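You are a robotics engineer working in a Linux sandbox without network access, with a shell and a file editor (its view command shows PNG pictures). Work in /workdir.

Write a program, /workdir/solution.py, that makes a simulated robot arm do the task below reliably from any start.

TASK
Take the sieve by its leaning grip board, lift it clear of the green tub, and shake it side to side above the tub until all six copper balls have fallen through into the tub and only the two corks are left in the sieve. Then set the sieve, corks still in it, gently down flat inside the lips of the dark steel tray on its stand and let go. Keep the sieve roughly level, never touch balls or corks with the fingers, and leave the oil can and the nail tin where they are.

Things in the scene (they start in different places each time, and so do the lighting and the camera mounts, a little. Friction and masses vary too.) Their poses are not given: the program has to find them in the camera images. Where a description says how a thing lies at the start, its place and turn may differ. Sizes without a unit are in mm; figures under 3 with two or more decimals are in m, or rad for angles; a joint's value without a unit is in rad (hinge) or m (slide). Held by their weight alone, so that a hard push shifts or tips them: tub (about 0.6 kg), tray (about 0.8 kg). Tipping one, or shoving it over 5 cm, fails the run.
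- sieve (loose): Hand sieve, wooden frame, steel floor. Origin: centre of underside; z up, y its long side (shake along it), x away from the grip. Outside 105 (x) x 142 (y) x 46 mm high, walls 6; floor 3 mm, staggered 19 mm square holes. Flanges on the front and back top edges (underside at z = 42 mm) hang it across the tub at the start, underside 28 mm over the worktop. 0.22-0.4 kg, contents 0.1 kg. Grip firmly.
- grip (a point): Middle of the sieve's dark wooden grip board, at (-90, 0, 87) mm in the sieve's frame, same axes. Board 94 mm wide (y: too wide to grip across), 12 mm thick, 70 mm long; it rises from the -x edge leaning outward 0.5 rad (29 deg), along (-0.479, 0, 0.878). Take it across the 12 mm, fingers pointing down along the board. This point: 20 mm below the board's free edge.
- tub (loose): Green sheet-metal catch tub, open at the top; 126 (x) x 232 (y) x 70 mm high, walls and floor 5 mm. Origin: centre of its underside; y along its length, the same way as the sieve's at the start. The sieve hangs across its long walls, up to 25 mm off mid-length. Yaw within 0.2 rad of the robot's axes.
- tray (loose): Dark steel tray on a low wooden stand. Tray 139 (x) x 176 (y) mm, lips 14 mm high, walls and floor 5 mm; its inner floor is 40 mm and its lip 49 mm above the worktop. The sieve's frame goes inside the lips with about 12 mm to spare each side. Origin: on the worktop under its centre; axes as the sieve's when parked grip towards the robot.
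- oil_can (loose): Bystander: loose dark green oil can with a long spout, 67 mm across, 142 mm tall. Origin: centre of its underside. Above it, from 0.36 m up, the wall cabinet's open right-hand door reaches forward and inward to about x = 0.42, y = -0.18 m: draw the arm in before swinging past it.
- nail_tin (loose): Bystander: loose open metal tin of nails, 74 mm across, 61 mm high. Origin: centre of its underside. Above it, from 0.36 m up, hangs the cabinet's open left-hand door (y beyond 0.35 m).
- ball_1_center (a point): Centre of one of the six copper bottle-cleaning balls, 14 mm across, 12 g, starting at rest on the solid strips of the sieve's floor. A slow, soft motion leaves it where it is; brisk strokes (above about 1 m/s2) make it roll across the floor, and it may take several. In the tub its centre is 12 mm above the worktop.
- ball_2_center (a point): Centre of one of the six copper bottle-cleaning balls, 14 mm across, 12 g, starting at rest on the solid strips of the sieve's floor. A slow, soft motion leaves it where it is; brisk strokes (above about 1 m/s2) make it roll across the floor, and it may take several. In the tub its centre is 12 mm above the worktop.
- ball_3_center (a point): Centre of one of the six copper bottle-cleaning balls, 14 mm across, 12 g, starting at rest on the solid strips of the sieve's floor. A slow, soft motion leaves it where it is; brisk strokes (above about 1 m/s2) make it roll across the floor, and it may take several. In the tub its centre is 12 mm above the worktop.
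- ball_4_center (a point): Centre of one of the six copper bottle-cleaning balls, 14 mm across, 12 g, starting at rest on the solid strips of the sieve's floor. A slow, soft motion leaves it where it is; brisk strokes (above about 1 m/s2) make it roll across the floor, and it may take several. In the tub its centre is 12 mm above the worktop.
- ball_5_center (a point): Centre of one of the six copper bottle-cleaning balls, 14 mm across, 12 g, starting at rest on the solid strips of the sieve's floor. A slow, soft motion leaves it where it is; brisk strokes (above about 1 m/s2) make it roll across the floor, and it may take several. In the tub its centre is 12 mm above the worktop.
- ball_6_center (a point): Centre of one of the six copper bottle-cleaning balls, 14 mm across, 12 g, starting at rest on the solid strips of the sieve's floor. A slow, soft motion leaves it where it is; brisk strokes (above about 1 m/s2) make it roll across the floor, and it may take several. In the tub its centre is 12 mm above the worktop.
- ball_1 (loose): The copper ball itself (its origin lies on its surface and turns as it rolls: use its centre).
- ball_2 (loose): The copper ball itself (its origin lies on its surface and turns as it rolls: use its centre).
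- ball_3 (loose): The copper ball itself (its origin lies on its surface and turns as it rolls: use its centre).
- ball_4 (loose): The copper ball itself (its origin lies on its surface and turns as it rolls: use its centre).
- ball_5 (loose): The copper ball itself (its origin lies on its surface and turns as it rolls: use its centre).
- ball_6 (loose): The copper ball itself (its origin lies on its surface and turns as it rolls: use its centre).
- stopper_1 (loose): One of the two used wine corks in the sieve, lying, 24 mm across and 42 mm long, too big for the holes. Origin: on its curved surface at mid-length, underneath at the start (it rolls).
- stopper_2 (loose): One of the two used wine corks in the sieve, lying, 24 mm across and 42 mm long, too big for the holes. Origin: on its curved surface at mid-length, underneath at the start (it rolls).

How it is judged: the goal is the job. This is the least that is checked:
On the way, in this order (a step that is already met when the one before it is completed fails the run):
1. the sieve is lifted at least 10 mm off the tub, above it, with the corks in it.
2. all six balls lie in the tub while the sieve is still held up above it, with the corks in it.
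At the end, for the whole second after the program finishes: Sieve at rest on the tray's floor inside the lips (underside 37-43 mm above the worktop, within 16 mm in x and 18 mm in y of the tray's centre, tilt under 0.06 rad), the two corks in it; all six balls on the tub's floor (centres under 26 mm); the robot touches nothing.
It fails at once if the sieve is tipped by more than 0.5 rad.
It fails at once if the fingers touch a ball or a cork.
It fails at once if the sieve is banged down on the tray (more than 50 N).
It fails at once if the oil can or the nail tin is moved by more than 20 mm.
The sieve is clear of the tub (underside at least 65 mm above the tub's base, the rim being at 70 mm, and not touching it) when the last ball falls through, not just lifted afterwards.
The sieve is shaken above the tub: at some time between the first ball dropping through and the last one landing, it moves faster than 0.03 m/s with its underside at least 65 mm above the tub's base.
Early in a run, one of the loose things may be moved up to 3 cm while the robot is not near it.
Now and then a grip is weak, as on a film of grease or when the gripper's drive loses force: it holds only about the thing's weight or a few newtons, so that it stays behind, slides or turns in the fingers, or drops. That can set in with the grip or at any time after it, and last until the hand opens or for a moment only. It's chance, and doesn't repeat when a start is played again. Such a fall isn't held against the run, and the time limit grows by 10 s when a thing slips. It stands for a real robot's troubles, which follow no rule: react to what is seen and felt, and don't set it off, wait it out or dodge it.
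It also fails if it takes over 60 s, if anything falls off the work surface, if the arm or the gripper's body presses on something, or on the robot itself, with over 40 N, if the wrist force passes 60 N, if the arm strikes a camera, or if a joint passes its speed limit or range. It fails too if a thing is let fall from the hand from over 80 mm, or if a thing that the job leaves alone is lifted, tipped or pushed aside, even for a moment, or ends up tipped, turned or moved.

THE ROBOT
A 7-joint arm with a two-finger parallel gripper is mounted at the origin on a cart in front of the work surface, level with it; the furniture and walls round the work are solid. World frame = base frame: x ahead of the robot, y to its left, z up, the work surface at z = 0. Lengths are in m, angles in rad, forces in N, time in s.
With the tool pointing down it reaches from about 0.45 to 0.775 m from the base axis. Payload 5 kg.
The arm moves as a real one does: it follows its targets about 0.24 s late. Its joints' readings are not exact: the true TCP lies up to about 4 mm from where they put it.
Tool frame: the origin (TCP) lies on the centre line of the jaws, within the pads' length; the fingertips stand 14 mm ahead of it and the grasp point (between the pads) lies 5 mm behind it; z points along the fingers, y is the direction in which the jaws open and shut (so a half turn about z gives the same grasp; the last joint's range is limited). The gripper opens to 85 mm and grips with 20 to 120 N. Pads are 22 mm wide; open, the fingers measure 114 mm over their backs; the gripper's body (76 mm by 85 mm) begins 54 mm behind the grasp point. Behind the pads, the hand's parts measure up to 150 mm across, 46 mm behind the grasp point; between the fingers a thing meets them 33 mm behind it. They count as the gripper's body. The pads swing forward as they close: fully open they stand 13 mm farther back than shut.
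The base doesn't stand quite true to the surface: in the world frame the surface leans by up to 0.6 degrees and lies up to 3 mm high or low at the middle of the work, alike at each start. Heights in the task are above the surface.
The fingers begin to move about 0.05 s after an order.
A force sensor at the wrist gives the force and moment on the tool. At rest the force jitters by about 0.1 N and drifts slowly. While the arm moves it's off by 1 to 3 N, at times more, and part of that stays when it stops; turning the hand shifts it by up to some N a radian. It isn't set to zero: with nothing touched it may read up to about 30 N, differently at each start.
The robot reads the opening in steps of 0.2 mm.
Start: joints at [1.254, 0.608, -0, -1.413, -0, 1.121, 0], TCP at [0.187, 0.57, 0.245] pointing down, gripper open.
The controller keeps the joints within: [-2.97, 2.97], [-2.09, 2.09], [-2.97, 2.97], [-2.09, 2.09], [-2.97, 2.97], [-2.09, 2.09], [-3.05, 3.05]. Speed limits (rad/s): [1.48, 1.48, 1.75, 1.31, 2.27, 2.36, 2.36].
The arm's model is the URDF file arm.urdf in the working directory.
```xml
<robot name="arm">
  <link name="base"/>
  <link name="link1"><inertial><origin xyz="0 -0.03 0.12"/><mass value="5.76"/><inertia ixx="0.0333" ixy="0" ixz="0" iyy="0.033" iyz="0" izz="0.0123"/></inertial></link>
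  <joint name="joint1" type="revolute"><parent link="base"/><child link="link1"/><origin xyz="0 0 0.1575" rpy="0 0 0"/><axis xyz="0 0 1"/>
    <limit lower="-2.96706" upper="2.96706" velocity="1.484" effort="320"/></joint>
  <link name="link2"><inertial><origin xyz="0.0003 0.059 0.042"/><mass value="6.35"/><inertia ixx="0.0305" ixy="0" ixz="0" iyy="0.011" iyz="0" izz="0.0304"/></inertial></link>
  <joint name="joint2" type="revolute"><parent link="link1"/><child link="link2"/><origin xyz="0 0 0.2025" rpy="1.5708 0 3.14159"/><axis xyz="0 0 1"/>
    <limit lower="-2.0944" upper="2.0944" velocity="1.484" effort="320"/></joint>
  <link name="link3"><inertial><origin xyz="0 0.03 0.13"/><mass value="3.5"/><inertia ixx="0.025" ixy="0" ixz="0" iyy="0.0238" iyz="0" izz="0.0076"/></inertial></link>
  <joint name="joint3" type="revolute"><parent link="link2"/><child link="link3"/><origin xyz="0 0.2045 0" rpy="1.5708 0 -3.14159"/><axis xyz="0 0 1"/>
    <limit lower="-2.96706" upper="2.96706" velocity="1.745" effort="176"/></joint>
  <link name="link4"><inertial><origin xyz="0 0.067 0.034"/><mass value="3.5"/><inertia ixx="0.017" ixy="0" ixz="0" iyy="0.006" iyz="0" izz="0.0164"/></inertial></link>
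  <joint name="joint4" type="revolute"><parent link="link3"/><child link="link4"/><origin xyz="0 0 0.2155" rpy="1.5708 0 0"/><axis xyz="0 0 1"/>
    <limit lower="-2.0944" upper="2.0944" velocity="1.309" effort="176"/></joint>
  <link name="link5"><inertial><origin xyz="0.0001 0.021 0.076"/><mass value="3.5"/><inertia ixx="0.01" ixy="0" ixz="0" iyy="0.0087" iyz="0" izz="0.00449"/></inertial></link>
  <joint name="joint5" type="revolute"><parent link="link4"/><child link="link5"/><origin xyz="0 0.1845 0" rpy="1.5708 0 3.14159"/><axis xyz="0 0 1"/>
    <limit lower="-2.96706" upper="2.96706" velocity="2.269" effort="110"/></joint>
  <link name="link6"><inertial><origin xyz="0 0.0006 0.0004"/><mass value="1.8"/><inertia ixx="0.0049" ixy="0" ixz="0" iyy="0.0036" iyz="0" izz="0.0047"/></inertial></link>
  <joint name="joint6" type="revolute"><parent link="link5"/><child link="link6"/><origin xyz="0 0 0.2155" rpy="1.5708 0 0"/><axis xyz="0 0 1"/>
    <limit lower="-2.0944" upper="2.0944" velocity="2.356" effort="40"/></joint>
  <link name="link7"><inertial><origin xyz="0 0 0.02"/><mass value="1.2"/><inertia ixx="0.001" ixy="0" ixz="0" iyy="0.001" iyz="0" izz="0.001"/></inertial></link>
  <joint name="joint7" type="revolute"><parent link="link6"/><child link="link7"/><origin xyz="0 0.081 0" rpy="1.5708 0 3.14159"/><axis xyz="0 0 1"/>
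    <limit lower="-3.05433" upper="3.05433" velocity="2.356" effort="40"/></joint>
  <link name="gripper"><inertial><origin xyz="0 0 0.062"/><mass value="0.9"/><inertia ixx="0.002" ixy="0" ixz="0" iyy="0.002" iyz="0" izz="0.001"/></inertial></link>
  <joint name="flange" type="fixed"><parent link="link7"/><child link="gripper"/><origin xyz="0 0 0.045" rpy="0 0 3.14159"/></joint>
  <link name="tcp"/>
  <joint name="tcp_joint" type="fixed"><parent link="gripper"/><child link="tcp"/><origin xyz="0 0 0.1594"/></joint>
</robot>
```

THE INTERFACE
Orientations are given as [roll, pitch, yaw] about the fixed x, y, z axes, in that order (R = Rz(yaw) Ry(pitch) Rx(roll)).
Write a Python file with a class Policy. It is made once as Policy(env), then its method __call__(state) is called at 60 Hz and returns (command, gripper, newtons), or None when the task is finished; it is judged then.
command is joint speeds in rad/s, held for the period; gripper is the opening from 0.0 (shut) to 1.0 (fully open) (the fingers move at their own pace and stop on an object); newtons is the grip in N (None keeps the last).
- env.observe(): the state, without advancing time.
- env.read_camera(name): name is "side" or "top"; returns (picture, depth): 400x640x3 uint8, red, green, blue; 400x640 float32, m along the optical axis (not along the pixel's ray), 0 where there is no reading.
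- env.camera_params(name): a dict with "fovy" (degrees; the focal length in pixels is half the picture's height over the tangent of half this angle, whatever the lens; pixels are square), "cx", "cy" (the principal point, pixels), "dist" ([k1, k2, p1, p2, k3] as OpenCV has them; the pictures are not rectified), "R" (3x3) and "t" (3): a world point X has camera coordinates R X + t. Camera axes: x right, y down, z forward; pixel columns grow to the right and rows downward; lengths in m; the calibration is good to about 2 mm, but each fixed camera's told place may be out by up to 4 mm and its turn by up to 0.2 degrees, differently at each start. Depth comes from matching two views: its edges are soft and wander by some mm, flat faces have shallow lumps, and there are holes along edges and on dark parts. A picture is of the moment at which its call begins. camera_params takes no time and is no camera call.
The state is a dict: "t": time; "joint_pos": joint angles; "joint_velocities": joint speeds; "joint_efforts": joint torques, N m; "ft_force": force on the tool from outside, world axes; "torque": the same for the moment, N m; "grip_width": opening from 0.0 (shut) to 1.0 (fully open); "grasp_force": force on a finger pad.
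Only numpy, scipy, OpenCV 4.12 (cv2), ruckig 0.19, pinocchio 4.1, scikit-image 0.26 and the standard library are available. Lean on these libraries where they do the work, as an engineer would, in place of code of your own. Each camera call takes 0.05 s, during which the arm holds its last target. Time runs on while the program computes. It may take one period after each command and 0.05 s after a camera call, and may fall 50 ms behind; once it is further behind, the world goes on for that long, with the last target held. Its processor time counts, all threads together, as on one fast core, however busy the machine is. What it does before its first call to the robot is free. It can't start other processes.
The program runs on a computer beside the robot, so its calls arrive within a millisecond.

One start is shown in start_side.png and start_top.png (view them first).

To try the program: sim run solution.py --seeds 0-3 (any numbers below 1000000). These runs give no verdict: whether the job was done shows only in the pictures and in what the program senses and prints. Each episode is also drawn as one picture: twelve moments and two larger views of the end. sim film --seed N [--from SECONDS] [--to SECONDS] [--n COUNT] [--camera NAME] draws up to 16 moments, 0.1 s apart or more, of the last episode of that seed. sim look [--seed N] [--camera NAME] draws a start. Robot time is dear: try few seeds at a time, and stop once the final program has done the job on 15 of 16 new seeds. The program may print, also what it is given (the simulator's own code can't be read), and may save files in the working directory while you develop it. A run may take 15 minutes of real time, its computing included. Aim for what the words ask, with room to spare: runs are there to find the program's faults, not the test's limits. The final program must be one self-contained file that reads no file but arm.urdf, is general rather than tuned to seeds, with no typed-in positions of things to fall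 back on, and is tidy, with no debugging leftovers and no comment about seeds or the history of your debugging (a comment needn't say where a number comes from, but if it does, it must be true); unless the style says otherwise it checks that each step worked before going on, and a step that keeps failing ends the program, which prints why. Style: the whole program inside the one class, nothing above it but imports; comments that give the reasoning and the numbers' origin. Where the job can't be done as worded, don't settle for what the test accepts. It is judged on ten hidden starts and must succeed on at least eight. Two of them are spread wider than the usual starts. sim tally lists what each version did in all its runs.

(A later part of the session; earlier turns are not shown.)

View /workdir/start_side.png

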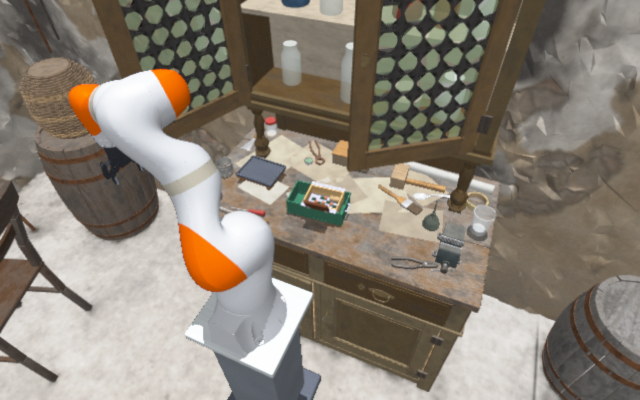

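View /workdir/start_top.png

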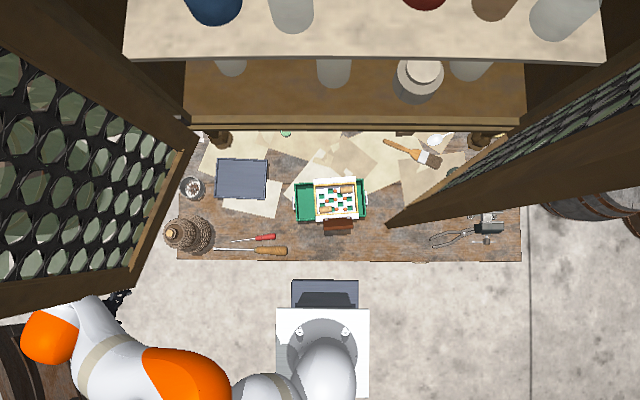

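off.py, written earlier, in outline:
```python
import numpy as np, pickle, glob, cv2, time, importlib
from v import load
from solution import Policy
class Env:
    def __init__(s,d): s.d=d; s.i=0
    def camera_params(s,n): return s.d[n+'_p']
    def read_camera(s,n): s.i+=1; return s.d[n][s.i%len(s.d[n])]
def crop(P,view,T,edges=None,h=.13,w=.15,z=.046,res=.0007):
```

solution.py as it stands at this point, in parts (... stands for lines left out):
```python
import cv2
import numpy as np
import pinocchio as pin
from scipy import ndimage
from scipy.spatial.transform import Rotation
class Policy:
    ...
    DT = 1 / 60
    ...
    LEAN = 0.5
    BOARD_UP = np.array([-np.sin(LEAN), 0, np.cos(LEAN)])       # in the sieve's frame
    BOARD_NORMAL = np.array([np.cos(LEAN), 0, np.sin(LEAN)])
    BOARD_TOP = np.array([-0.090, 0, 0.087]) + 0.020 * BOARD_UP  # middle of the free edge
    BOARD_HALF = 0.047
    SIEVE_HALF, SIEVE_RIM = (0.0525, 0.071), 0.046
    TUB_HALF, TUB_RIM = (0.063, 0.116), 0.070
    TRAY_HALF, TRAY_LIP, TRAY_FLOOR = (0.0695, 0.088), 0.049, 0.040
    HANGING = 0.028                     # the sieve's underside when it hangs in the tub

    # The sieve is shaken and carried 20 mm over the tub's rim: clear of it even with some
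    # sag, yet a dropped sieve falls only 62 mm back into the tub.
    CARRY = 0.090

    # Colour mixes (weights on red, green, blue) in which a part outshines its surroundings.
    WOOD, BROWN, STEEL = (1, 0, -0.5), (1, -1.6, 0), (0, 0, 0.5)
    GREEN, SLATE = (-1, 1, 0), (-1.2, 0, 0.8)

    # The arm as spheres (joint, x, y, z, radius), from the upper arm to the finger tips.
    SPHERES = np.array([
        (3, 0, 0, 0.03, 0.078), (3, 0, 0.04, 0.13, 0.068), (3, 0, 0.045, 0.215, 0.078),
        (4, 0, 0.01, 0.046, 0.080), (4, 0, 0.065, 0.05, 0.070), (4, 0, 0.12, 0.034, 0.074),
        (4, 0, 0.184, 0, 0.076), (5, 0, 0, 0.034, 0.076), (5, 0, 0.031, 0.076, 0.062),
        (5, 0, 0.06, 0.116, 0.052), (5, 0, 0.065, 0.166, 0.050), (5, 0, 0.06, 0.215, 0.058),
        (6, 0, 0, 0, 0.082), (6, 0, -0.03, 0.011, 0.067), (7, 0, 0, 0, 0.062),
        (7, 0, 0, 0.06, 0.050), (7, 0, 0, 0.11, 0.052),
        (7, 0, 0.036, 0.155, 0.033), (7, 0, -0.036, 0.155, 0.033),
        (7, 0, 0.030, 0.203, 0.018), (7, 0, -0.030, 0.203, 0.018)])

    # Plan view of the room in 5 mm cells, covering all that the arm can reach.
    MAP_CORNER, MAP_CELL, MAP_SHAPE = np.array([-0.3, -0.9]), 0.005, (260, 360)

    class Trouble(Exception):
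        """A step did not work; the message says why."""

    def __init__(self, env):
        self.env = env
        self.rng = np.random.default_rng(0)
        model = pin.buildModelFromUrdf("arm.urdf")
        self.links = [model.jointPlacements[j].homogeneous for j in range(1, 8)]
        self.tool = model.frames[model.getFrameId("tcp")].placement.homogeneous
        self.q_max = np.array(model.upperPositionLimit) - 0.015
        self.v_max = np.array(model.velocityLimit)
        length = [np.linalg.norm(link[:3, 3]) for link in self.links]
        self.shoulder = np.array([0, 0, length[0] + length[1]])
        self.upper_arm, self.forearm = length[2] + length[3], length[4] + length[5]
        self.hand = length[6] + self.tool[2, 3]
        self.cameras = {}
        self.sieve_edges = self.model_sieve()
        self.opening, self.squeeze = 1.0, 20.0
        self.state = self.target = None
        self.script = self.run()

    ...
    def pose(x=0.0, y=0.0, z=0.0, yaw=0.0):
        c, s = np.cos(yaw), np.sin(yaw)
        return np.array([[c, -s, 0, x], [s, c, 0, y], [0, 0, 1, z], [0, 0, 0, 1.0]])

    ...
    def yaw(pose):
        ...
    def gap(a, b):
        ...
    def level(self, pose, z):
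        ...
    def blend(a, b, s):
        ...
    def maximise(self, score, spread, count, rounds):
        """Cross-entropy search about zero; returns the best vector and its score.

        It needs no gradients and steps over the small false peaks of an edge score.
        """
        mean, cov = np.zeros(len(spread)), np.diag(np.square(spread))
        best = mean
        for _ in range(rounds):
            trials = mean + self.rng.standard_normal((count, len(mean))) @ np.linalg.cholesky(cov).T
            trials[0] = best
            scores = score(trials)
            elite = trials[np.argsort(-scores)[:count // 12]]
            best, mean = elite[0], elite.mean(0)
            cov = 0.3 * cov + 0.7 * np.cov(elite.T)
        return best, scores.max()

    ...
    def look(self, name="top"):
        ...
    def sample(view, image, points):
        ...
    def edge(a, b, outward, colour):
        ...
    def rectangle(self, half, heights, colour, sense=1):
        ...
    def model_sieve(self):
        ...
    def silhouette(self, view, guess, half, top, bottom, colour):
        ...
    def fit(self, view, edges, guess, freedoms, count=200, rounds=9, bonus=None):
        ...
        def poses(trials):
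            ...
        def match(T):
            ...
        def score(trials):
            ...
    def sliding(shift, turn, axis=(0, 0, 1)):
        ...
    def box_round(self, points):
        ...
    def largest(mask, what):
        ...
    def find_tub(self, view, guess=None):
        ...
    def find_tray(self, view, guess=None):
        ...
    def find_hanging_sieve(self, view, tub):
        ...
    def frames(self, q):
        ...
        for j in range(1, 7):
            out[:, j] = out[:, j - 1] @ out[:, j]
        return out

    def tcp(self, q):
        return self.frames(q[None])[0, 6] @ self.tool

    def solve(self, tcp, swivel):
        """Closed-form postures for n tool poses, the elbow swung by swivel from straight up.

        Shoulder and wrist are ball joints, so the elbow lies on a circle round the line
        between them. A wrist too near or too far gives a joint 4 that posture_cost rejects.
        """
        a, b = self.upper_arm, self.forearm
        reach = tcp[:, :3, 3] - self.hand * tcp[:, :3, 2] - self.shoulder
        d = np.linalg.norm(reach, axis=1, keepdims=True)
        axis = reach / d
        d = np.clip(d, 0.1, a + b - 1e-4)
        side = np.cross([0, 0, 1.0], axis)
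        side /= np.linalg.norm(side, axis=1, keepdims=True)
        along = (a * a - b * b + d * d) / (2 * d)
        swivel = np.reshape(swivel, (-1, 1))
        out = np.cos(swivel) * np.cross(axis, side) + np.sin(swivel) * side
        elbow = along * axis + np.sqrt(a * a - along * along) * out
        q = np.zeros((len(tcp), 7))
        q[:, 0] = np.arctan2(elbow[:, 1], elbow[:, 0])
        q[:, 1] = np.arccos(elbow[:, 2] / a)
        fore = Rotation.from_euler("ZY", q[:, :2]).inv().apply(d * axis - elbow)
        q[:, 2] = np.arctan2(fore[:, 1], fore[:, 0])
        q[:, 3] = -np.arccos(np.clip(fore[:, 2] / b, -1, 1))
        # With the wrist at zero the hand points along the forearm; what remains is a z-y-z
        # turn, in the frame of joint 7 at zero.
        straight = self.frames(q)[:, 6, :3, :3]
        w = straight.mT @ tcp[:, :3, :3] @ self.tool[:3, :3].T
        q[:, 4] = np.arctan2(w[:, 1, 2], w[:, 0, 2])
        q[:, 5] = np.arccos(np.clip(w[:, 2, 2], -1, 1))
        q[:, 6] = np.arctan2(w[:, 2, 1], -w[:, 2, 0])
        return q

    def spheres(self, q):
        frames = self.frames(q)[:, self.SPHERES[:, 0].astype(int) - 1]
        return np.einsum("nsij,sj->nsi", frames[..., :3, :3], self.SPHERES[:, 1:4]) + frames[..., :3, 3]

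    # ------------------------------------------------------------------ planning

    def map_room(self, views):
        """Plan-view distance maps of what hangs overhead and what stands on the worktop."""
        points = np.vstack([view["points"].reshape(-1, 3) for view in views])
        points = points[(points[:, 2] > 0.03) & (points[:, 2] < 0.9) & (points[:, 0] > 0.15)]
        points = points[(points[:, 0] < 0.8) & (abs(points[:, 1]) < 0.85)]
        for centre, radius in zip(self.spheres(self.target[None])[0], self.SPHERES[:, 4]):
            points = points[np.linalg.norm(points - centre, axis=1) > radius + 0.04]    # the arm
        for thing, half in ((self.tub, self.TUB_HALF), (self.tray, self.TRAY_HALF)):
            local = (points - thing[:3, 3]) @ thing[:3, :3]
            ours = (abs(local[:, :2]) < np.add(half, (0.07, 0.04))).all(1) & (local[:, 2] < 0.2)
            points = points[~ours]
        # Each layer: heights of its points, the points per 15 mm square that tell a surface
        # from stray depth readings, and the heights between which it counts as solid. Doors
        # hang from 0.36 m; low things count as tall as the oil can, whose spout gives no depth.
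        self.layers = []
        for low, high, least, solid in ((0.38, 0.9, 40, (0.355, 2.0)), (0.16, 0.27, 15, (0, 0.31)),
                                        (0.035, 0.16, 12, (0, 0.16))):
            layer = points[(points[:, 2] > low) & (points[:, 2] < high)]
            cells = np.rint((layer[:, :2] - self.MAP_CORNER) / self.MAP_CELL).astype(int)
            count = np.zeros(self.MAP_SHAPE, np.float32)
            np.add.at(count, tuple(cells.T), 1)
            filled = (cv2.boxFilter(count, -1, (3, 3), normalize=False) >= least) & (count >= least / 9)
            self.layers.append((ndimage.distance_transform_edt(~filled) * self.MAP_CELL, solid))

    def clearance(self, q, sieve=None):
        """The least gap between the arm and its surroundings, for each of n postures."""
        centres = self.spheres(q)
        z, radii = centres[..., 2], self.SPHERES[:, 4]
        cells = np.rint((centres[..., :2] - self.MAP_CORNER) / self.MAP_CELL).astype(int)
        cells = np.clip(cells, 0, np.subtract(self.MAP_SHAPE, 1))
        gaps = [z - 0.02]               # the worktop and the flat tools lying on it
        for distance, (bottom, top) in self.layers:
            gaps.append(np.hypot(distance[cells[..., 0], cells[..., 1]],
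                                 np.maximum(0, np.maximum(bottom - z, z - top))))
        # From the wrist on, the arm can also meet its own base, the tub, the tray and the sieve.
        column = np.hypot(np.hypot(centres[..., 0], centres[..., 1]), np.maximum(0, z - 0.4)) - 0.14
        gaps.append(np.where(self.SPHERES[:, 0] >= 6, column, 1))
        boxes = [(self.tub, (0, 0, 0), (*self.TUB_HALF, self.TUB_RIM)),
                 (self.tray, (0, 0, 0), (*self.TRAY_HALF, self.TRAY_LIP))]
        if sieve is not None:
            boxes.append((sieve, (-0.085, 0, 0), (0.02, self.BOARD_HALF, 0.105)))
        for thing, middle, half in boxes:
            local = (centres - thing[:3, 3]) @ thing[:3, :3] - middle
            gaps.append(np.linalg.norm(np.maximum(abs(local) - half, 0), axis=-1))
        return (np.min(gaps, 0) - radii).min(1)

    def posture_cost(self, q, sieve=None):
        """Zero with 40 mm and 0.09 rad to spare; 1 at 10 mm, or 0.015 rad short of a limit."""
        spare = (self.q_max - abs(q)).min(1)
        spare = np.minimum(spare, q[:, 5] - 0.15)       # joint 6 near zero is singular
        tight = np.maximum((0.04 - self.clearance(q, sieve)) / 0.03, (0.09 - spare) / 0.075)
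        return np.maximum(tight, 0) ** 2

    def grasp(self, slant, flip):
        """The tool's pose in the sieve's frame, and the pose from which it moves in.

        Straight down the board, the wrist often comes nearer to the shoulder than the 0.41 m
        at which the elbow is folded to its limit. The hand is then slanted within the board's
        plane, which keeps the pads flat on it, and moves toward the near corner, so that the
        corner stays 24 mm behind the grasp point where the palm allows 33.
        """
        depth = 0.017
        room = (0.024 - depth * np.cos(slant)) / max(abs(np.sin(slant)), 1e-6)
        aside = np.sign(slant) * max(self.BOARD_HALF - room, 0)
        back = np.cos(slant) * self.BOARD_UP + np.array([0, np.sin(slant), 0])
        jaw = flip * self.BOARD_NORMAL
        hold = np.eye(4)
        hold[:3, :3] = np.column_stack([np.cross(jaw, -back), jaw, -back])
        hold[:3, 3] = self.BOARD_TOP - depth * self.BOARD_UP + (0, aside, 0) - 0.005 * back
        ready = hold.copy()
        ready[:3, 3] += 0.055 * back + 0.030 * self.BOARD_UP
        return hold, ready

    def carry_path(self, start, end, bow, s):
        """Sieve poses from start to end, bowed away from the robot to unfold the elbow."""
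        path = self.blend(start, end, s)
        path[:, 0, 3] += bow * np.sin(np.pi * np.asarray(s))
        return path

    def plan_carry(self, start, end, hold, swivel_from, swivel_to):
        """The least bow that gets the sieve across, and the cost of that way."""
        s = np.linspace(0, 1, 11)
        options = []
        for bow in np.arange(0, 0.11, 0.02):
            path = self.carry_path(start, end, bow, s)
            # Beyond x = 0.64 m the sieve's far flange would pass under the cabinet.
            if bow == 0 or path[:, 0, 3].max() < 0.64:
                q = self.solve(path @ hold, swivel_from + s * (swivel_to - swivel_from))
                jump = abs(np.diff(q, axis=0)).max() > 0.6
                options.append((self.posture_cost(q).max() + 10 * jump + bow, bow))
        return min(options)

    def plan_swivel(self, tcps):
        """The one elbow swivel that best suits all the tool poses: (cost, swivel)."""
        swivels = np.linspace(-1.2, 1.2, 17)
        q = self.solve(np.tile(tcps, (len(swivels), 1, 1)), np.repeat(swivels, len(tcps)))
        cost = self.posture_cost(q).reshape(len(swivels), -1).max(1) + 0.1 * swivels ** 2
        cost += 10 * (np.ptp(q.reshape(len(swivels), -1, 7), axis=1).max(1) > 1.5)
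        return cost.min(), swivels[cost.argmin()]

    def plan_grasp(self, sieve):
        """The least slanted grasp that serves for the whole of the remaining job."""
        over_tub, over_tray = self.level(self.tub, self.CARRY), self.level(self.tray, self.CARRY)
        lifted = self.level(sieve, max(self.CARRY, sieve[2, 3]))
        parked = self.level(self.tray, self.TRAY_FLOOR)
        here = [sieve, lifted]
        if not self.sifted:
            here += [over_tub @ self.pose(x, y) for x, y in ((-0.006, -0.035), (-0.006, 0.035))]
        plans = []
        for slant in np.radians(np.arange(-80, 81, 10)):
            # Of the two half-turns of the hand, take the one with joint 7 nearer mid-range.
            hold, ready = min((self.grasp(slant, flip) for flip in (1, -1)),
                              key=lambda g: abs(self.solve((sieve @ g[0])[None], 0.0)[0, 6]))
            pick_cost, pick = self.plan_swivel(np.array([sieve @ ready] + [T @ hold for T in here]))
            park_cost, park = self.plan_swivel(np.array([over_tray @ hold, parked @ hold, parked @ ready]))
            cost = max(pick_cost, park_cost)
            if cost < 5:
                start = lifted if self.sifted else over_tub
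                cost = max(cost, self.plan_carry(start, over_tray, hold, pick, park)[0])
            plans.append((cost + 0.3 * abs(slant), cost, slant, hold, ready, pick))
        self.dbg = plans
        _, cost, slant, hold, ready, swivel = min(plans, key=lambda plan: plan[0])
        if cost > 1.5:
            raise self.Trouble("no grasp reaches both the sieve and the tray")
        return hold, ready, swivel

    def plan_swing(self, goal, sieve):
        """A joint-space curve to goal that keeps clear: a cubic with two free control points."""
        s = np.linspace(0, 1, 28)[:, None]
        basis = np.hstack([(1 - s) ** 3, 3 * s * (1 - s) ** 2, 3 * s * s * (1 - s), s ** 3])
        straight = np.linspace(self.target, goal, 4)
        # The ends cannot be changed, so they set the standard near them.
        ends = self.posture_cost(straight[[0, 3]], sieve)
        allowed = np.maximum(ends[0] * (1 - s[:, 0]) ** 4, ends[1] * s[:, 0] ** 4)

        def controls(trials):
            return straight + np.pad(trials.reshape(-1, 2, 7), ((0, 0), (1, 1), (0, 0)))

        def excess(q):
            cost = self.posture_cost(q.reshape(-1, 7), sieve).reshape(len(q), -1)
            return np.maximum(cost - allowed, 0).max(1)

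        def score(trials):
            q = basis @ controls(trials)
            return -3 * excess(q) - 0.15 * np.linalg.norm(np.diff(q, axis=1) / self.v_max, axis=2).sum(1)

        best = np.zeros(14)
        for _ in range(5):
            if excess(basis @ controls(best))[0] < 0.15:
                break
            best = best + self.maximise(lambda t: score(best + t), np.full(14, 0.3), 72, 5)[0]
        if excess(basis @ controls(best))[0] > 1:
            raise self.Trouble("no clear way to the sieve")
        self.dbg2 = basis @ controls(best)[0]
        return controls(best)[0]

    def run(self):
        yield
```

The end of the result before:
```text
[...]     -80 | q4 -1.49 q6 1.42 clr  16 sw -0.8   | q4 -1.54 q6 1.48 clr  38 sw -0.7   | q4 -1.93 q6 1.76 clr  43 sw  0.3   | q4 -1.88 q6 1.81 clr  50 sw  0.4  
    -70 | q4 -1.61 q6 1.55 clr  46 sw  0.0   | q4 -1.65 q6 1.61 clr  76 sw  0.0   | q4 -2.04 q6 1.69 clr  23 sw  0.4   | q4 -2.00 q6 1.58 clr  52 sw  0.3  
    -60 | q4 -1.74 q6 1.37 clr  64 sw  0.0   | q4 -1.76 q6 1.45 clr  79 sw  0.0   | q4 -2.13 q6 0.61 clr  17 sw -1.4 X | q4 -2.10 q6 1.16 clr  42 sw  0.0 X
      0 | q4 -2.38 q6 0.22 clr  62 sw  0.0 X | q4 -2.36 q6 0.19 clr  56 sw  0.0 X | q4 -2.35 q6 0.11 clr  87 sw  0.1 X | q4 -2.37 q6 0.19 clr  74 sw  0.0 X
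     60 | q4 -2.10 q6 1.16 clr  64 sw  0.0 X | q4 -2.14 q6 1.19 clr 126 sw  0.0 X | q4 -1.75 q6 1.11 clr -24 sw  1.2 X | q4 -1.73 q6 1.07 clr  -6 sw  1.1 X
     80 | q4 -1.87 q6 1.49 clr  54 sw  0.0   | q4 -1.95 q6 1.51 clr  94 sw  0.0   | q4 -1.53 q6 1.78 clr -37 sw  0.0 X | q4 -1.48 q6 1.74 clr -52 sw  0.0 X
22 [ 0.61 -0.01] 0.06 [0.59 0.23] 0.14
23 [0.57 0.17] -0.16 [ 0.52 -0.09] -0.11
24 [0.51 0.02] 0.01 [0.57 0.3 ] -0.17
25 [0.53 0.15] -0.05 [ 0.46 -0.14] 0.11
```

```bash
cd /workdir; python3 - <<'E'
s=open('part1.py').read()
s=s.replace("""    # Plan view of the room in 5 mm cells, covering all that the arm can reach.
    MAP_CORNER, MAP_CELL, MAP_SHAPE = np.array([-0.3, -0.9]), 0.005, (260, 360)
""","""    # The room in 10 mm cubes. Above the map's top there are only the upright doors.
    MAP_CORNER, MAP_CELL, MAP_SHAPE = np.array([0.0, -0.8, 0.0]), 0.01, (81, 161, 42)
""")
s=s.replace("""        c, s = np.cos(yaw), np.sin(yaw)
        return np.array([[c, -s, 0, x], [s, c, 0, y], [0, 0, 1, z], [0, 0, 0, 1.0]])
""","""        \"\"\"A level pose, or an array of them if the arguments are arrays.\"\"\"
        x, y, z, yaw = np.broadcast_arrays(x, y, z, yaw)
        out = np.tile(np.eye(4), (*x.shape, 1, 1))
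        out[..., 0, 0] = out[..., 1, 1] = np.cos(yaw)
        out[..., 1, 0], out[..., 0, 1] = np.sin(yaw), -np.sin(yaw)
        out[..., :3, 3] = np.stack([x, y, z], -1)
        return out
""")
s=s.replace("self.q_max = np.array(model.upperPositionLimit) - 0.015","self.q_max = np.array(model.upperPositionLimit) - 0.008")
s=s.replace("""    # The sieve is shaken and carried 20 mm over the tub's rim: clear of it even with some
    # sag, yet a dropped sieve falls only 62 mm back into the tub.
    CARRY = 0.090
""","""    # The sieve is shaken and carried 18 mm over the tub's rim: clear of it even with some
    # sag, yet a dropped sieve falls only 60 mm back into the tub.
    CARRY = 0.088
    STROKE = 0.025                      # each way; the outer holes stay 30 mm inside the tub
""")
s=s.replace("""            elite = trials[np.argsort(-scores)[:count // 12]]
            best, mean = elite[0], elite.mean(0)
            cov = 0.3 * cov + 0.7 * np.cov(elite.T)
""","""            elite = trials[np.argsort(-scores)[:count // 10]]
            # Scatter about the old mean keeps the search wide along the way it is moving.
            cov = 0.3 * cov + 0.7 * (elite - mean).T @ (elite - mean) / len(elite)
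            best, mean = elite[0], elite.mean(0)
""") if False else s
open('part1.py','w').write(s)

s=open('part2.py').read()
a=s.index("    def spheres(self, q):")
k=s[:a]
k=k.replace("def solve(self, tcp, swivel):","def solve(self, tcp, swivel, wrist):")
k=k.replace("""A wrist too near or too far gives a joint 4 that posture_cost rejects.
""","""A wrist too near or too far gives a joint 4 that strain() rejects.
        wrist is the sign of joint 6, which picks one of the wrist's two solutions.
""")
k=k.replace("""        q[:, 4] = np.arctan2(w[:, 1, 2], w[:, 0, 2])
        q[:, 5] = np.arccos(np.clip(w[:, 2, 2], -1, 1))
        q[:, 6] = np.arctan2(w[:, 2, 1], -w[:, 2, 0])
""","""        q[:, 4] = np.arctan2(wrist * w[:, 1, 2], wrist * w[:, 0, 2])
        q[:, 5] = wrist * np.arccos(np.clip(w[:, 2, 2], -1, 1))
        q[:, 6] = np.arctan2(wrist * w[:, 2, 1], -wrist * w[:, 2, 0])
""")
k+='''    def spheres(self, q):
        joint = self.SPHERES[:, 0].astype(int) - 1
        local = np.zeros((len(joint), 7, 4))
        local[np.arange(len(joint)), joint] = np.column_stack([self.SPHERES[:, 1:4], np.ones(len(joint))])
        rows = self.frames(q)[:, :, :3].transpose(0, 2, 1, 3).reshape(-1, 28)
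        return (rows @ local.reshape(-1, 28).T).reshape(len(q), 3, -1).mT

    # ------------------------------------------------------------------ planning

    def map_room(self, views):
        """The distance from every cube of the room to the furniture and the bystanders."""
        points = np.vstack([view["points"].reshape(-1, 3) for view in views])
        colours = np.vstack([view["rgb"].reshape(-1, 3) for view in views])
        keep = (points[:, 2] > 0.015) & (points[:, 2] < 0.9) & (abs(points[:, 0] - 0.5) < 0.295)
        keep &= abs(points[:, 1]) < 0.795
        points, (red, green, blue) = points[keep], colours[keep].T
        keep = np.ones(len(points), bool)
        for centre, radius in zip(self.spheres(self.target[None])[0], self.SPHERES[:, 4]):
            keep &= np.square(points - centre).sum(1) > (radius + 0.035) ** 2       # the arm itself
        for thing, half in ((self.tub, self.TUB_HALF), (self.tray, self.TRAY_HALF)):
            local = (points - thing[:3, 3]) @ thing[:3, :3]
            keep &= (abs(local[:, :2]) > np.add(half, (0.07, 0.04))).any(1) | (local[:, 2] > 0.2)
        cells = np.rint((points - self.MAP_CORNER) / self.MAP_CELL).astype(int)
        z = points[:, 2]

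        def dense(chosen, axes, alone, around):
            """Cells with enough points, in and around them, to be no stray depth readings."""
            count = np.zeros(self.MAP_SHAPE[:axes])
            np.add.at(count, tuple(cells[keep & chosen, :axes].T), 1)
            return (count >= alone) & (ndimage.uniform_filter(count, 3) * 3 ** axes >= around)

        # What stands on the worktop is solid from its top down.
        solid = dense(z < 0.3, 3, 1, 24)
        solid = np.maximum.accumulate(solid[..., ::-1], axis=2)[..., ::-1]
        # The oil can's spout gives no depth: make the can's dark green body 142 mm tall.
        can = (green > red + 5) & (green > blue + 10) & (green < 140) & (z < 0.07)
        solid[dense(can, 2, 1, 12), :15] = True
        # The cabinet and its doors are solid from 0.36 m up.
        solid[dense(z > 0.38, 2, 25, 150), 36:] = True
        self.room = ndimage.distance_transform_edt(~solid, self.MAP_CELL)

    def clearance(self, q, sieve=None):
        """The least gap between the arm and its surroundings, for each of n postures."""
        centres = self.spheres(q)
        cells = np.moveaxis((centres - self.MAP_CORNER) / self.MAP_CELL, -1, 0)
        gap = ndimage.map_coordinates(self.room, cells, order=1, mode="nearest")
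        gap = np.minimum(gap, centres[..., 2])
        # From the wrist on, the arm can also meet its own base, the tub, the tray and the sieve.
        hand = self.SPHERES[:, 0] >= 6
        near = centres[:, hand]
        others = [np.hypot(np.hypot(near[..., 0], near[..., 1]), np.maximum(0, near[..., 2] - 0.4)) - 0.14]
        boxes = [(self.tub, (0, 0, 0), (*self.TUB_HALF, self.TUB_RIM)),
                 (self.tray, (0, 0, 0), (*self.TRAY_HALF, self.TRAY_LIP))]
        if sieve is not None:
            boxes.append((sieve, (-0.085, 0, 0), (0.02, self.BOARD_HALF, 0.105)))
        for thing, middle, half in boxes:
            local = (near - thing[:3, 3]) @ thing[:3, :3] - middle
            # These are known far better than the room, so they get by with 12 mm less margin.
            others.append(np.linalg.norm(np.maximum(abs(local) - half, 0), axis=-1) + 0.012)
        gap[:, hand] = np.minimum(gap[:, hand], np.min(others, 0))
        return (gap - self.SPHERES[:, 4]).min(1)

    def strain(self, q, sieve=None):
        """0 with 35 mm and 0.05 rad to spare, 1 with only 10 mm left or at a joint's limit."""
        spare = (self.q_max - abs(q)).min(1)
        return np.maximum(np.maximum((0.035 - self.clearance(q, sieve)) / 0.025, 1 - spare / 0.05), 0)

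    def grasp(self, slant, flip):
        """Tool poses in the sieve's frame for an array of slants.

        Straight down the board, the wrist mostly comes nearer to the shoulder than the 0.41 m
        at which the elbow is folded to its limit. The hand is then slanted within the board's
        plane, which keeps the pads flat on it, and moves toward the near corner, so that the
        corner stays 24 mm behind the grasp point where the palm allows 33.
        """
        slant = slant[:, None]
        depth = 0.017 + 0.006 * np.sin(slant) ** 8      # side on, the corner is no hindrance
        room = (0.024 - depth * np.cos(slant)) / np.maximum(abs(np.sin(slant)), 1e-6)
        aside = np.sign(slant) * np.maximum(self.BOARD_HALF - room, 0) * (0, 1, 0)
        back = self.in_board(slant)
        jaw = np.broadcast_to(flip * self.BOARD_NORMAL, back.shape)
        hold = np.tile(np.eye(4), (len(slant), 1, 1))
        hold[:, :3, :3] = np.stack([np.cross(jaw, -back), jaw, -back], -1)
        hold[:, :3, 3] = self.BOARD_TOP - depth * self.BOARD_UP + aside - 0.005 * back
        return hold

    def in_board(self, angle):
        """The direction in the board's plane at an angle from straight up the board."""
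        return np.cos(angle) * self.BOARD_UP + np.sin(angle) * (0, 1, 0)

    # The route's stations, and how far each may be moved (x, y, yaw in the tub's or the tray's
    # axes) to bring it within reach. Shaking keeps every hole at least 8 mm inside the tub's
    # walls; parking uses at most half of the 12 mm to spare in the tray.
    LIFTED, SHAKE, OVER_TRAY, MOUTH = 0, 1, 4, 5
    LEEWAY = np.array([(0, 0, 0), (0.003, 0.010, 0.12), (0.06, 0, 0.3), (0.06, 0, 0.3),
                       (0.02, 0, 0.15), (0.003, 0, 0.04)])

    def stations(self, sieve, trials):
        """Rows of (x, y, z, yaw, swivel) for the sieve, from n trials of 18 numbers each."""
        def row(pose, z):
            return np.array([pose[0, 3], pose[1, 3], z, self.yaw(pose), 0])

        lifted = row(sieve, max(self.CARRY - 0.006, sieve[2, 3]))
        shake = lifted + (0, 0, 0.006, 0, 0) if self.sifted else row(self.tub, self.CARRY)
        over, mouth = row(self.tray, self.CARRY), row(self.tray, self.TRAY_LIP + 0.014)
        out = np.tile([lifted, *np.linspace(shake, over, 4), mouth], (len(trials), 1, 1))
        nudge = np.zeros((len(trials), 6, 3))
        nudge[:, self.LEEWAY > 0] = np.tanh(trials[:, :11])
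        nudge *= self.LEEWAY
        c, s = np.cos(out[..., 3]), np.sin(out[..., 3])
        out[..., 0] += c * nudge[..., 0] - s * nudge[..., 1]
        out[..., 1] += s * nudge[..., 0] + c * nudge[..., 1]
        out[..., 3] += nudge[..., 2]
        out[..., 4] = 0.4 * trials[:, [11, 11, 12, 13, 14, 14]]
        return out

    def route_strain(self, sieve, trials, hold, wrist, picking):
        """The worst strain on each trial's route, from the pick (if picking) to the retreat."""
        n, stations = len(trials), self.stations(sieve, trials)
        rows = [stations, (stations[:, 1:4] + stations[:, 2:5]) / 2]
        if not self.sifted:
            along = np.append(self.tub[:2, 1], (0, 0, 0)) * self.STROKE
            rows.append(stations[:, [self.SHAKE]] + np.array([along, -along]))
        rows.append(stations[:, [self.MOUTH]] * (1, 1, 0, 1, 1) + (0, 0, self.TRAY_FLOOR - 0.004, 0, 0))
        rows = np.hstack(rows)
        places, swivels = self.pose(*np.moveaxis(rows[..., :4], -1, 0)), rows[..., 4]
        tcps = [places @ hold[:, None], (places[:, -1] @ self.backed_off(hold, trials[:, 15]))[:, None]]
        swivels = [swivels, swivels[:, -1:]]
        if picking:
            tcps.append(sieve @ np.stack([hold, self.backed_off(hold, trials[:, 16])], 1))
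            swivels.append(rows[:, [0, 0], 4])
        q = self.solve(np.hstack(tcps).reshape(-1, 4, 4), np.hstack(swivels), wrist).reshape(n, -1, 7)
        # A joint that wraps round, or a wrist that passes through straight, is no route.
        broken = (np.ptp(q[..., 4:], axis=1).max(1) > 2.6) | (abs(q[..., 5]).min(1) < 0.2)
        return self.strain(q.reshape(-1, 7)).reshape(n, -1) + 3 * broken[:, None]

    def backed_off(self, hold, choice):
        """Holds drawn 55 mm off the board, in some direction between up it and along the hand."""
        slant = np.arcsin(-hold[:, 1, 2])
        out = hold.copy()
        out[:, :3, 3] += 0.055 * self.in_board((slant * (0.6 + 0.5 * np.tanh(choice)))[:, None])
        return out

    def plan_route(self, sieve, hold=None):
        """Choose the stations and, unless the sieve is in the hand, the least slanted grasp."""
        def search(start, flip, wrist, spread, rounds):
            def holds(trials):
                if hold is not None:
                    return np.tile(hold, (len(trials), 1, 1))
                return self.grasp(np.clip(0.15 * trials[:, 17], -1.57, 1.57), flip)

            def strain(trials):
                return self.route_strain(sieve, trials, holds(trials), wrist, hold is None)

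            def score(steps):
                trials = start + steps
                worst = strain(trials) ** 2
                return -(worst.max(1) + worst.mean(1) + 0.04 * abs(trials[:, 17])
                         + np.square(trials[:, :17]) @ weights)

            step, value = self.maximise(score, np.full(18, spread), 96, rounds) if rounds else (
                0, score(np.zeros((1, 18)))[0])
            best = (start + step)[None]
            return {"value": value, "numbers": best[0], "flip": flip, "wrist": wrist,
                    "strain": strain(best).max(), "hold": holds(best)[0],
                    "ready": self.backed_off(holds(best), best[:, 16])[0],
                    "stations": self.stations(sieve, best)[0]}

        def refine(plan, spread, rounds):
            return search(plan["numbers"], plan["flip"], plan["wrist"], spread, rounds)

        # Leeway over the tub and in the tray is dear; on the way between, it is nearly free.
        weights = np.array([0.06] * 3 + [0.01] * 6 + [0.08] * 2 + [0.01] * 6)
        if hold is not None:
            plan = refine(self.plan, 0.4, 4)
        else:
            plans = []
            for wrist in (1, -1):
                seeds = []
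                for slant in np.linspace(-1.4, 1.4, 11):
                    # Of the hand's two half-turns, take the one with joint 7 nearer mid-range.
                    tcp = self.level(sieve, self.CARRY) @ self.grasp(np.array([slant]), 1)
                    flip = 1 if abs(self.solve(tcp, 0.0, wrist)[0, 6]) < np.pi / 2 else -1
                    seeds.append(search(np.append(np.zeros(17), slant / 0.15), flip, wrist, 0, 0))
                plans.append(refine(max(seeds, key=lambda plan: plan["value"]), 0.8, 7))
            plan = refine(max(plans, key=lambda plan: plan["value"]), 0.4, 7)
            self.dbg = plans
        for _ in range(3):
            if plan["strain"] > 0.7:
                plan = refine(plan, 0.4, 7)
        self.plan = plan
        if plan["strain"] > 1.2:
            raise self.Trouble("no grasp on the board reaches both the tub and the tray")

    def plan_swing(self, goal, sieve):
        """A joint-space curve to goal that keeps clear: a cubic with two free control points."""
        s = np.linspace(0, 1, 32)
        straight = np.linspace(self.target, goal, 4)
        # The ends cannot be changed, so they set the standard near them.
        ends = self.strain(straight[[0, 3]], sieve)
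        allowed = np.maximum(ends[0] * (1 - s) ** 3, ends[1] * s ** 3)

        def controls(trials):
            return straight + np.pad(trials.reshape(-1, 2, 7), ((0, 0), (1, 1), (0, 0)))

        def excess(q):
            return np.maximum(self.strain(q.reshape(-1, 7), sieve).reshape(len(q), -1) - allowed, 0)

        def score(trials):
            q = self.bezier(controls(trials), s)
            over = excess(q)
            duration = np.linalg.norm(np.diff(q, axis=1) / self.v_max, axis=2).sum(1)
            return -over.max(1) - 3 * over.mean(1) - 0.25 * duration

        best = np.zeros(14)
        for attempt in range(7):
            worst = excess(self.bezier(controls(best), s)).max()
            if worst < 0.2 + 0.07 * attempt:
                self.dbg2 = self.bezier(controls(best)[0], np.linspace(0,1,100)), attempt, worst
                return controls(best)[0]
            best = best + self.maximise(lambda t: score(best + t), np.full(14, 0.35), 72, 6)[0]
        raise self.Trouble("no clear way to the sieve")

    @staticmethod
    def bezier(controls, s):
        return np.column_stack([(1 - s) ** 3, 3 * s * (1 - s) ** 2, 3 * s * s * (1 - s), s ** 3]) @ controls

'''
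open('part2.py','w').write(k)
E
cat > off2.py <<'E'
from off import *
import sys
np.set_printoptions(linewidth=200,suppress=True,precision=2)
ims=[]
for i,d in enumerate(load()):
    P=Policy(Env(d)); P.target=d['st']['joint_pos']; P.sifted=False
    v=P.look(); w=P.look('side'); P.tub,m=P.find_tub(v); P.tray,_=P.find_tray(v); sv,_=P.find_hanging_sieve(v,P.tub)
    t0=time.time(); P.map_room([v,w]); t1=time.time()
    so=P.room==0; h=(so[...,:33].sum(2)*8).clip(0,255).astype(np.uint8); im=cv2.applyColorMap(h,cv2.COLORMAP_TURBO); im[so[...,40]]=im[so[...,40]]//2+127
    ims.append(cv2.resize(im[::-1,::-1],None,fx=4,fy=4,interpolation=0))
    print(i,P.tub[:2,3],P.tray[:2,3],end=' ')
    try:
        P.plan_route(sv); t2=time.time(); p=P.plan
        print('slant %.0f strain %.2f wr %d'%(np.degrees(p['numbers'][17]*.15),p['strain'],p['wrist']),np.array([x['strain'] for x in P.dbg]),'sw',p['stations'][1:5,4],'nud',np.tanh(p['numbers'][[0,1,2,9,10]]),end=' ')
        q=P.solve((sv@p['ready'])[None],p['stations'][0,4],p['wrist'])[0]; assert max(P.gap(P.tcp(q),sv@p['ready']))<1e-3
        P.plan_swing(q,sv); t3=time.time()
        print('swing clr %.3f try %d'%(P.clearance(P.dbg2[0],sv).min(),P.dbg2[1]),np.diff([t0,t1,t2,t3]))
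    except P.Trouble as e: print(e,P.plan['strain'],np.degrees(P.plan['numbers'][17]*.15))
sheet(ims[:12],3,'z1.png')
E
cat part[123].py > solution.py; OMP_NUM_THREADS=1 python3 off2.py
```

View /workdir/z1.png

```text
0 [0.59 0.  ] [0.55 0.25] slant -73 strain 0.41 wr 1 [0.65 3.34] sw [-0.68 -0.69  0.15  0.13] nud [ 0.6  -0.47 -0.47  0.46  0.48] swing clr -0.023 try 5 [0.19 0.25 0.36]
1 [0.61 0.19] [ 0.5  -0.14] slant -71 strain 0.15 wr 1 [0.29 1.02] sw [ 0.79 -0.3  -0.03 -0.19] nud [-0.08  0.32 -0.16 -0.06  0.31] swing clr -0.023 try 1 [0.17 0.33 0.1 ]
2 [ 0.61 -0.09] [0.59 0.16] slant -71 strain 0.14 wr 1 [0.27 2.42] sw [-0.28 -0.03 -0.31  0.8 ] nud [ 0.21  0.33 -0.11  0.38  0.33] swing clr -0.023 try 5 [0.16 0.25 0.35]
3 [0.58 0.18] [ 0.52 -0.09] slant -77 strain 0.36 wr 1 [0.48 1.22] sw [ 0.78 -0.4  -0.05 -0.31] nud [ 0.3   0.03 -0.13 -0.03  0.45] swing clr -0.023 try 1 [0.16 0.26 0.07]
4 [0.51 0.03] [0.55 0.29] slant -79 strain 0.38 wr 1 [0.45 0.85] sw [-0.83  0.31  0.38  0.41] nud [-0.2  -0.41 -0.17  0.06  0.34] swing clr -0.023 try 4 [0.15 0.25 0.28]
5 [0.56 0.26] [ 0.51 -0.11] slant -79 strain 0.34 wr 1 [0.69 0.95] sw [ 0.61 -0.64 -0.32 -0.06] nud [-0.68  0.14  0.36 -0.16 -0.14] swing clr -0.023 try 1 [0.2  0.34 0.07]
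6 [0.56 0.08] [ 0.55 -0.16] slant -73 strain 0.04 wr 1 [0.07 0.96] sw [-0.61 -0.1  -0.12 -0.02] nud [-0.04 -0.05 -0.04  0.   -0.09] swing clr -0.023 try 4 [0.15 0.25 0.28]
7 [ 0.61 -0.11] [0.53 0.25] slant -72 strain 0.09 wr 1 [0.29 2.67] sw [-0.18 -0.13 -0.43  0.67] nud [-0.16  0.15 -0.31  0.1   0.53] no clear way to the sieve 0.09469647131888193 -71.81764789230519
8 [0.55 0.23] [ 0.49 -0.05] slant -71 strain 0.25 wr 1 [0.55 1.02] sw [ 0.68 -0.29 -0.3  -0.23] nud [-0.46  0.08 -0.37  0.46  0.11] swing clr -0.023 try 1 [0.16 0.26 0.07]
9 [ 0.59 -0.02] [0.53 0.28] slant -70 strain 0.28 wr 1 [0.56 1.47] sw [-0.51 -0.85 -0.02  0.11] nud [ 0.09 -0.16 -0.62  0.36  0.63] swing clr -0.023 try 5 [0.16 0.25 0.36]
10 [0.5  0.13] [ 0.5  -0.12] slant -82 strain 1.02 wr 1 [1.07 1.21] sw [-0.52 -0.47 -0.07 -0.4 ] nud [ 0.14 -0.21  0.43 -0.05 -0.58] swing clr -0.023 try 2 [0.18 0.52 0.16]
11 [0.57 0.16] [ 0.45 -0.14] slant -79 strain 0.44 wr 1 [0.48 0.99] sw [0.74 0.06 0.12 0.15] nud [ 0.37  0.53 -0.08 -0.13 -0.05] swing clr -0.023 try 1 [0.21 0.27 0.07]
12 [ 0.55 -0.04] [0.55 0.3 ] slant -86 strain 0.66 wr 1 [0.88 0.86] sw [-0.43 -0.1   0.56  0.19] nud [ 0.24 -0.39  0.4  -0.11  0.39] swing clr -0.023 try 5 [0.17 0.25 0.35]
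13 [ 0.59 -0.07] [0.6  0.18] slant -72 strain 0.17 wr 1 [0.39 1.16] sw [-0.54 -0.7   0.28  0.51] nud [-0.41 -0.57 -0.41  0.37  0.3 ] swing clr -0.023 try 5 [0.16 0.25 0.4 ]
14 [0.58 0.01] [0.59 0.28] slant -72 strain 0.13 wr 1 [0.37 2.2 ] sw [-1.05  0.26  0.37  0.09] nud [-0.35  0.21 -0.21  0.19 -0.04] swing clr -0.023 try 4 [0.16 0.34 0.41]
15 [0.6  0.25] [ 0.55 -0.19] slant -69 strain 0.41 wr 1 [0.42 1.21] sw [ 0.38 -0.27 -0.35  0.1 ] nud [-0.1   0.38 -0.06 -0.43  0.2 ] swing clr -0.023 try 1 [0.18 0.34 0.08]
16 [ 0.54 -0.14] [0.56 0.23] slant -71 strain 0.27 wr 1 [0.38 1.2 ] sw [-0.31 -0.42 -0.36  0.66] nud [-0.63 -0.3  -0.01  0.08  0.05] swing clr -0.023 try 6 [0.17 0.29 0.45]
17 [0.59 0.18] [ 0.51 -0.11] slant -73 strain 0.16 wr 1 [0.22 0.91] sw [ 0.87 -0.35 -0.35 -0.03] nud [ 0.06  0.11 -0.12  0.09  0.05] swing clr -0.023 try 1 [0.16 0.25 0.07]
18 [ 0.56 -0.1 ] [0.54 0.26] slant -71 strain 0.11 wr 1 [0.39 0.89] sw [-0.01 -0.68  0.16  0.27] nud [-0.39  0.01 -0.24  0.42  0.37] swing clr -0.023 try 6 [0.18 0.3  0.46]
19 [ 0.52 -0.07] [0.59 0.17] slant -72 strain 0.22 wr 1 [0.49 2.33] sw [-0.2  -0.66  0.44  0.63] nud [-0.5  -0.7   0.29  0.11  0.42] swing clr -0.025 try 5 [0.19 0.27 0.37]
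20 [0.52 0.21] [ 0.57 -0.08] slant -86 strain 0.73 wr 1 [0.82 0.98] sw [ 0.58 -0.28 -0.44 -0.11] nud [ 0.    0.25  0.43 -0.33 -0.04] swing clr -0.023 try 1 [0.26 0.83 0.07]
21 [ 0.51 -0.11] [0.48 0.21] slant -71 strain 0.16 wr 1 [0.3  1.62] sw [-0.15 -0.31 -0.39  0.78] nud [-0.01 -0.18 -0.27  0.07  0.22] swing clr -0.019 try 5 [0.16 0.27 0.37]
22 [ 0.61 -0.01] [0.59 0.23] no grasp on the board reaches both the tub and the tray 1.3457461198837262 28.664818339320604
23 [0.57 0.17] [ 0.52 -0.09] slant -77 strain 0.32 wr 1 [0.57 1.15] sw [ 0.75 -0.33 -0.16 -0.29] nud [ 0.1   0.73 -0.31  0.43 -0.11] swing clr -0.023 try 1 [0.15 0.26 0.07]
24 [0.51 0.02] [0.57 0.3 ] slant -80 strain 0.46 wr 1 [0.7  1.18] sw [-0.44 -0.31  0.71  0.36] nud [ 0.11 -0.43 -0.05  0.46  0.69] swing clr -0.023 try 5 [0.17 0.25 0.38]
25 [0.53 0.15] [ 0.46 -0.14] slant -78 strain 0.29 wr 1 [0.61 1.08] sw [ 0.49 -0.83 -0.29 -0.31] nud [ 0.49  0.45 -0.29 -0.07 -0.37] swing clr -0.023 try 1 [0.27 0.52 0.16]
```

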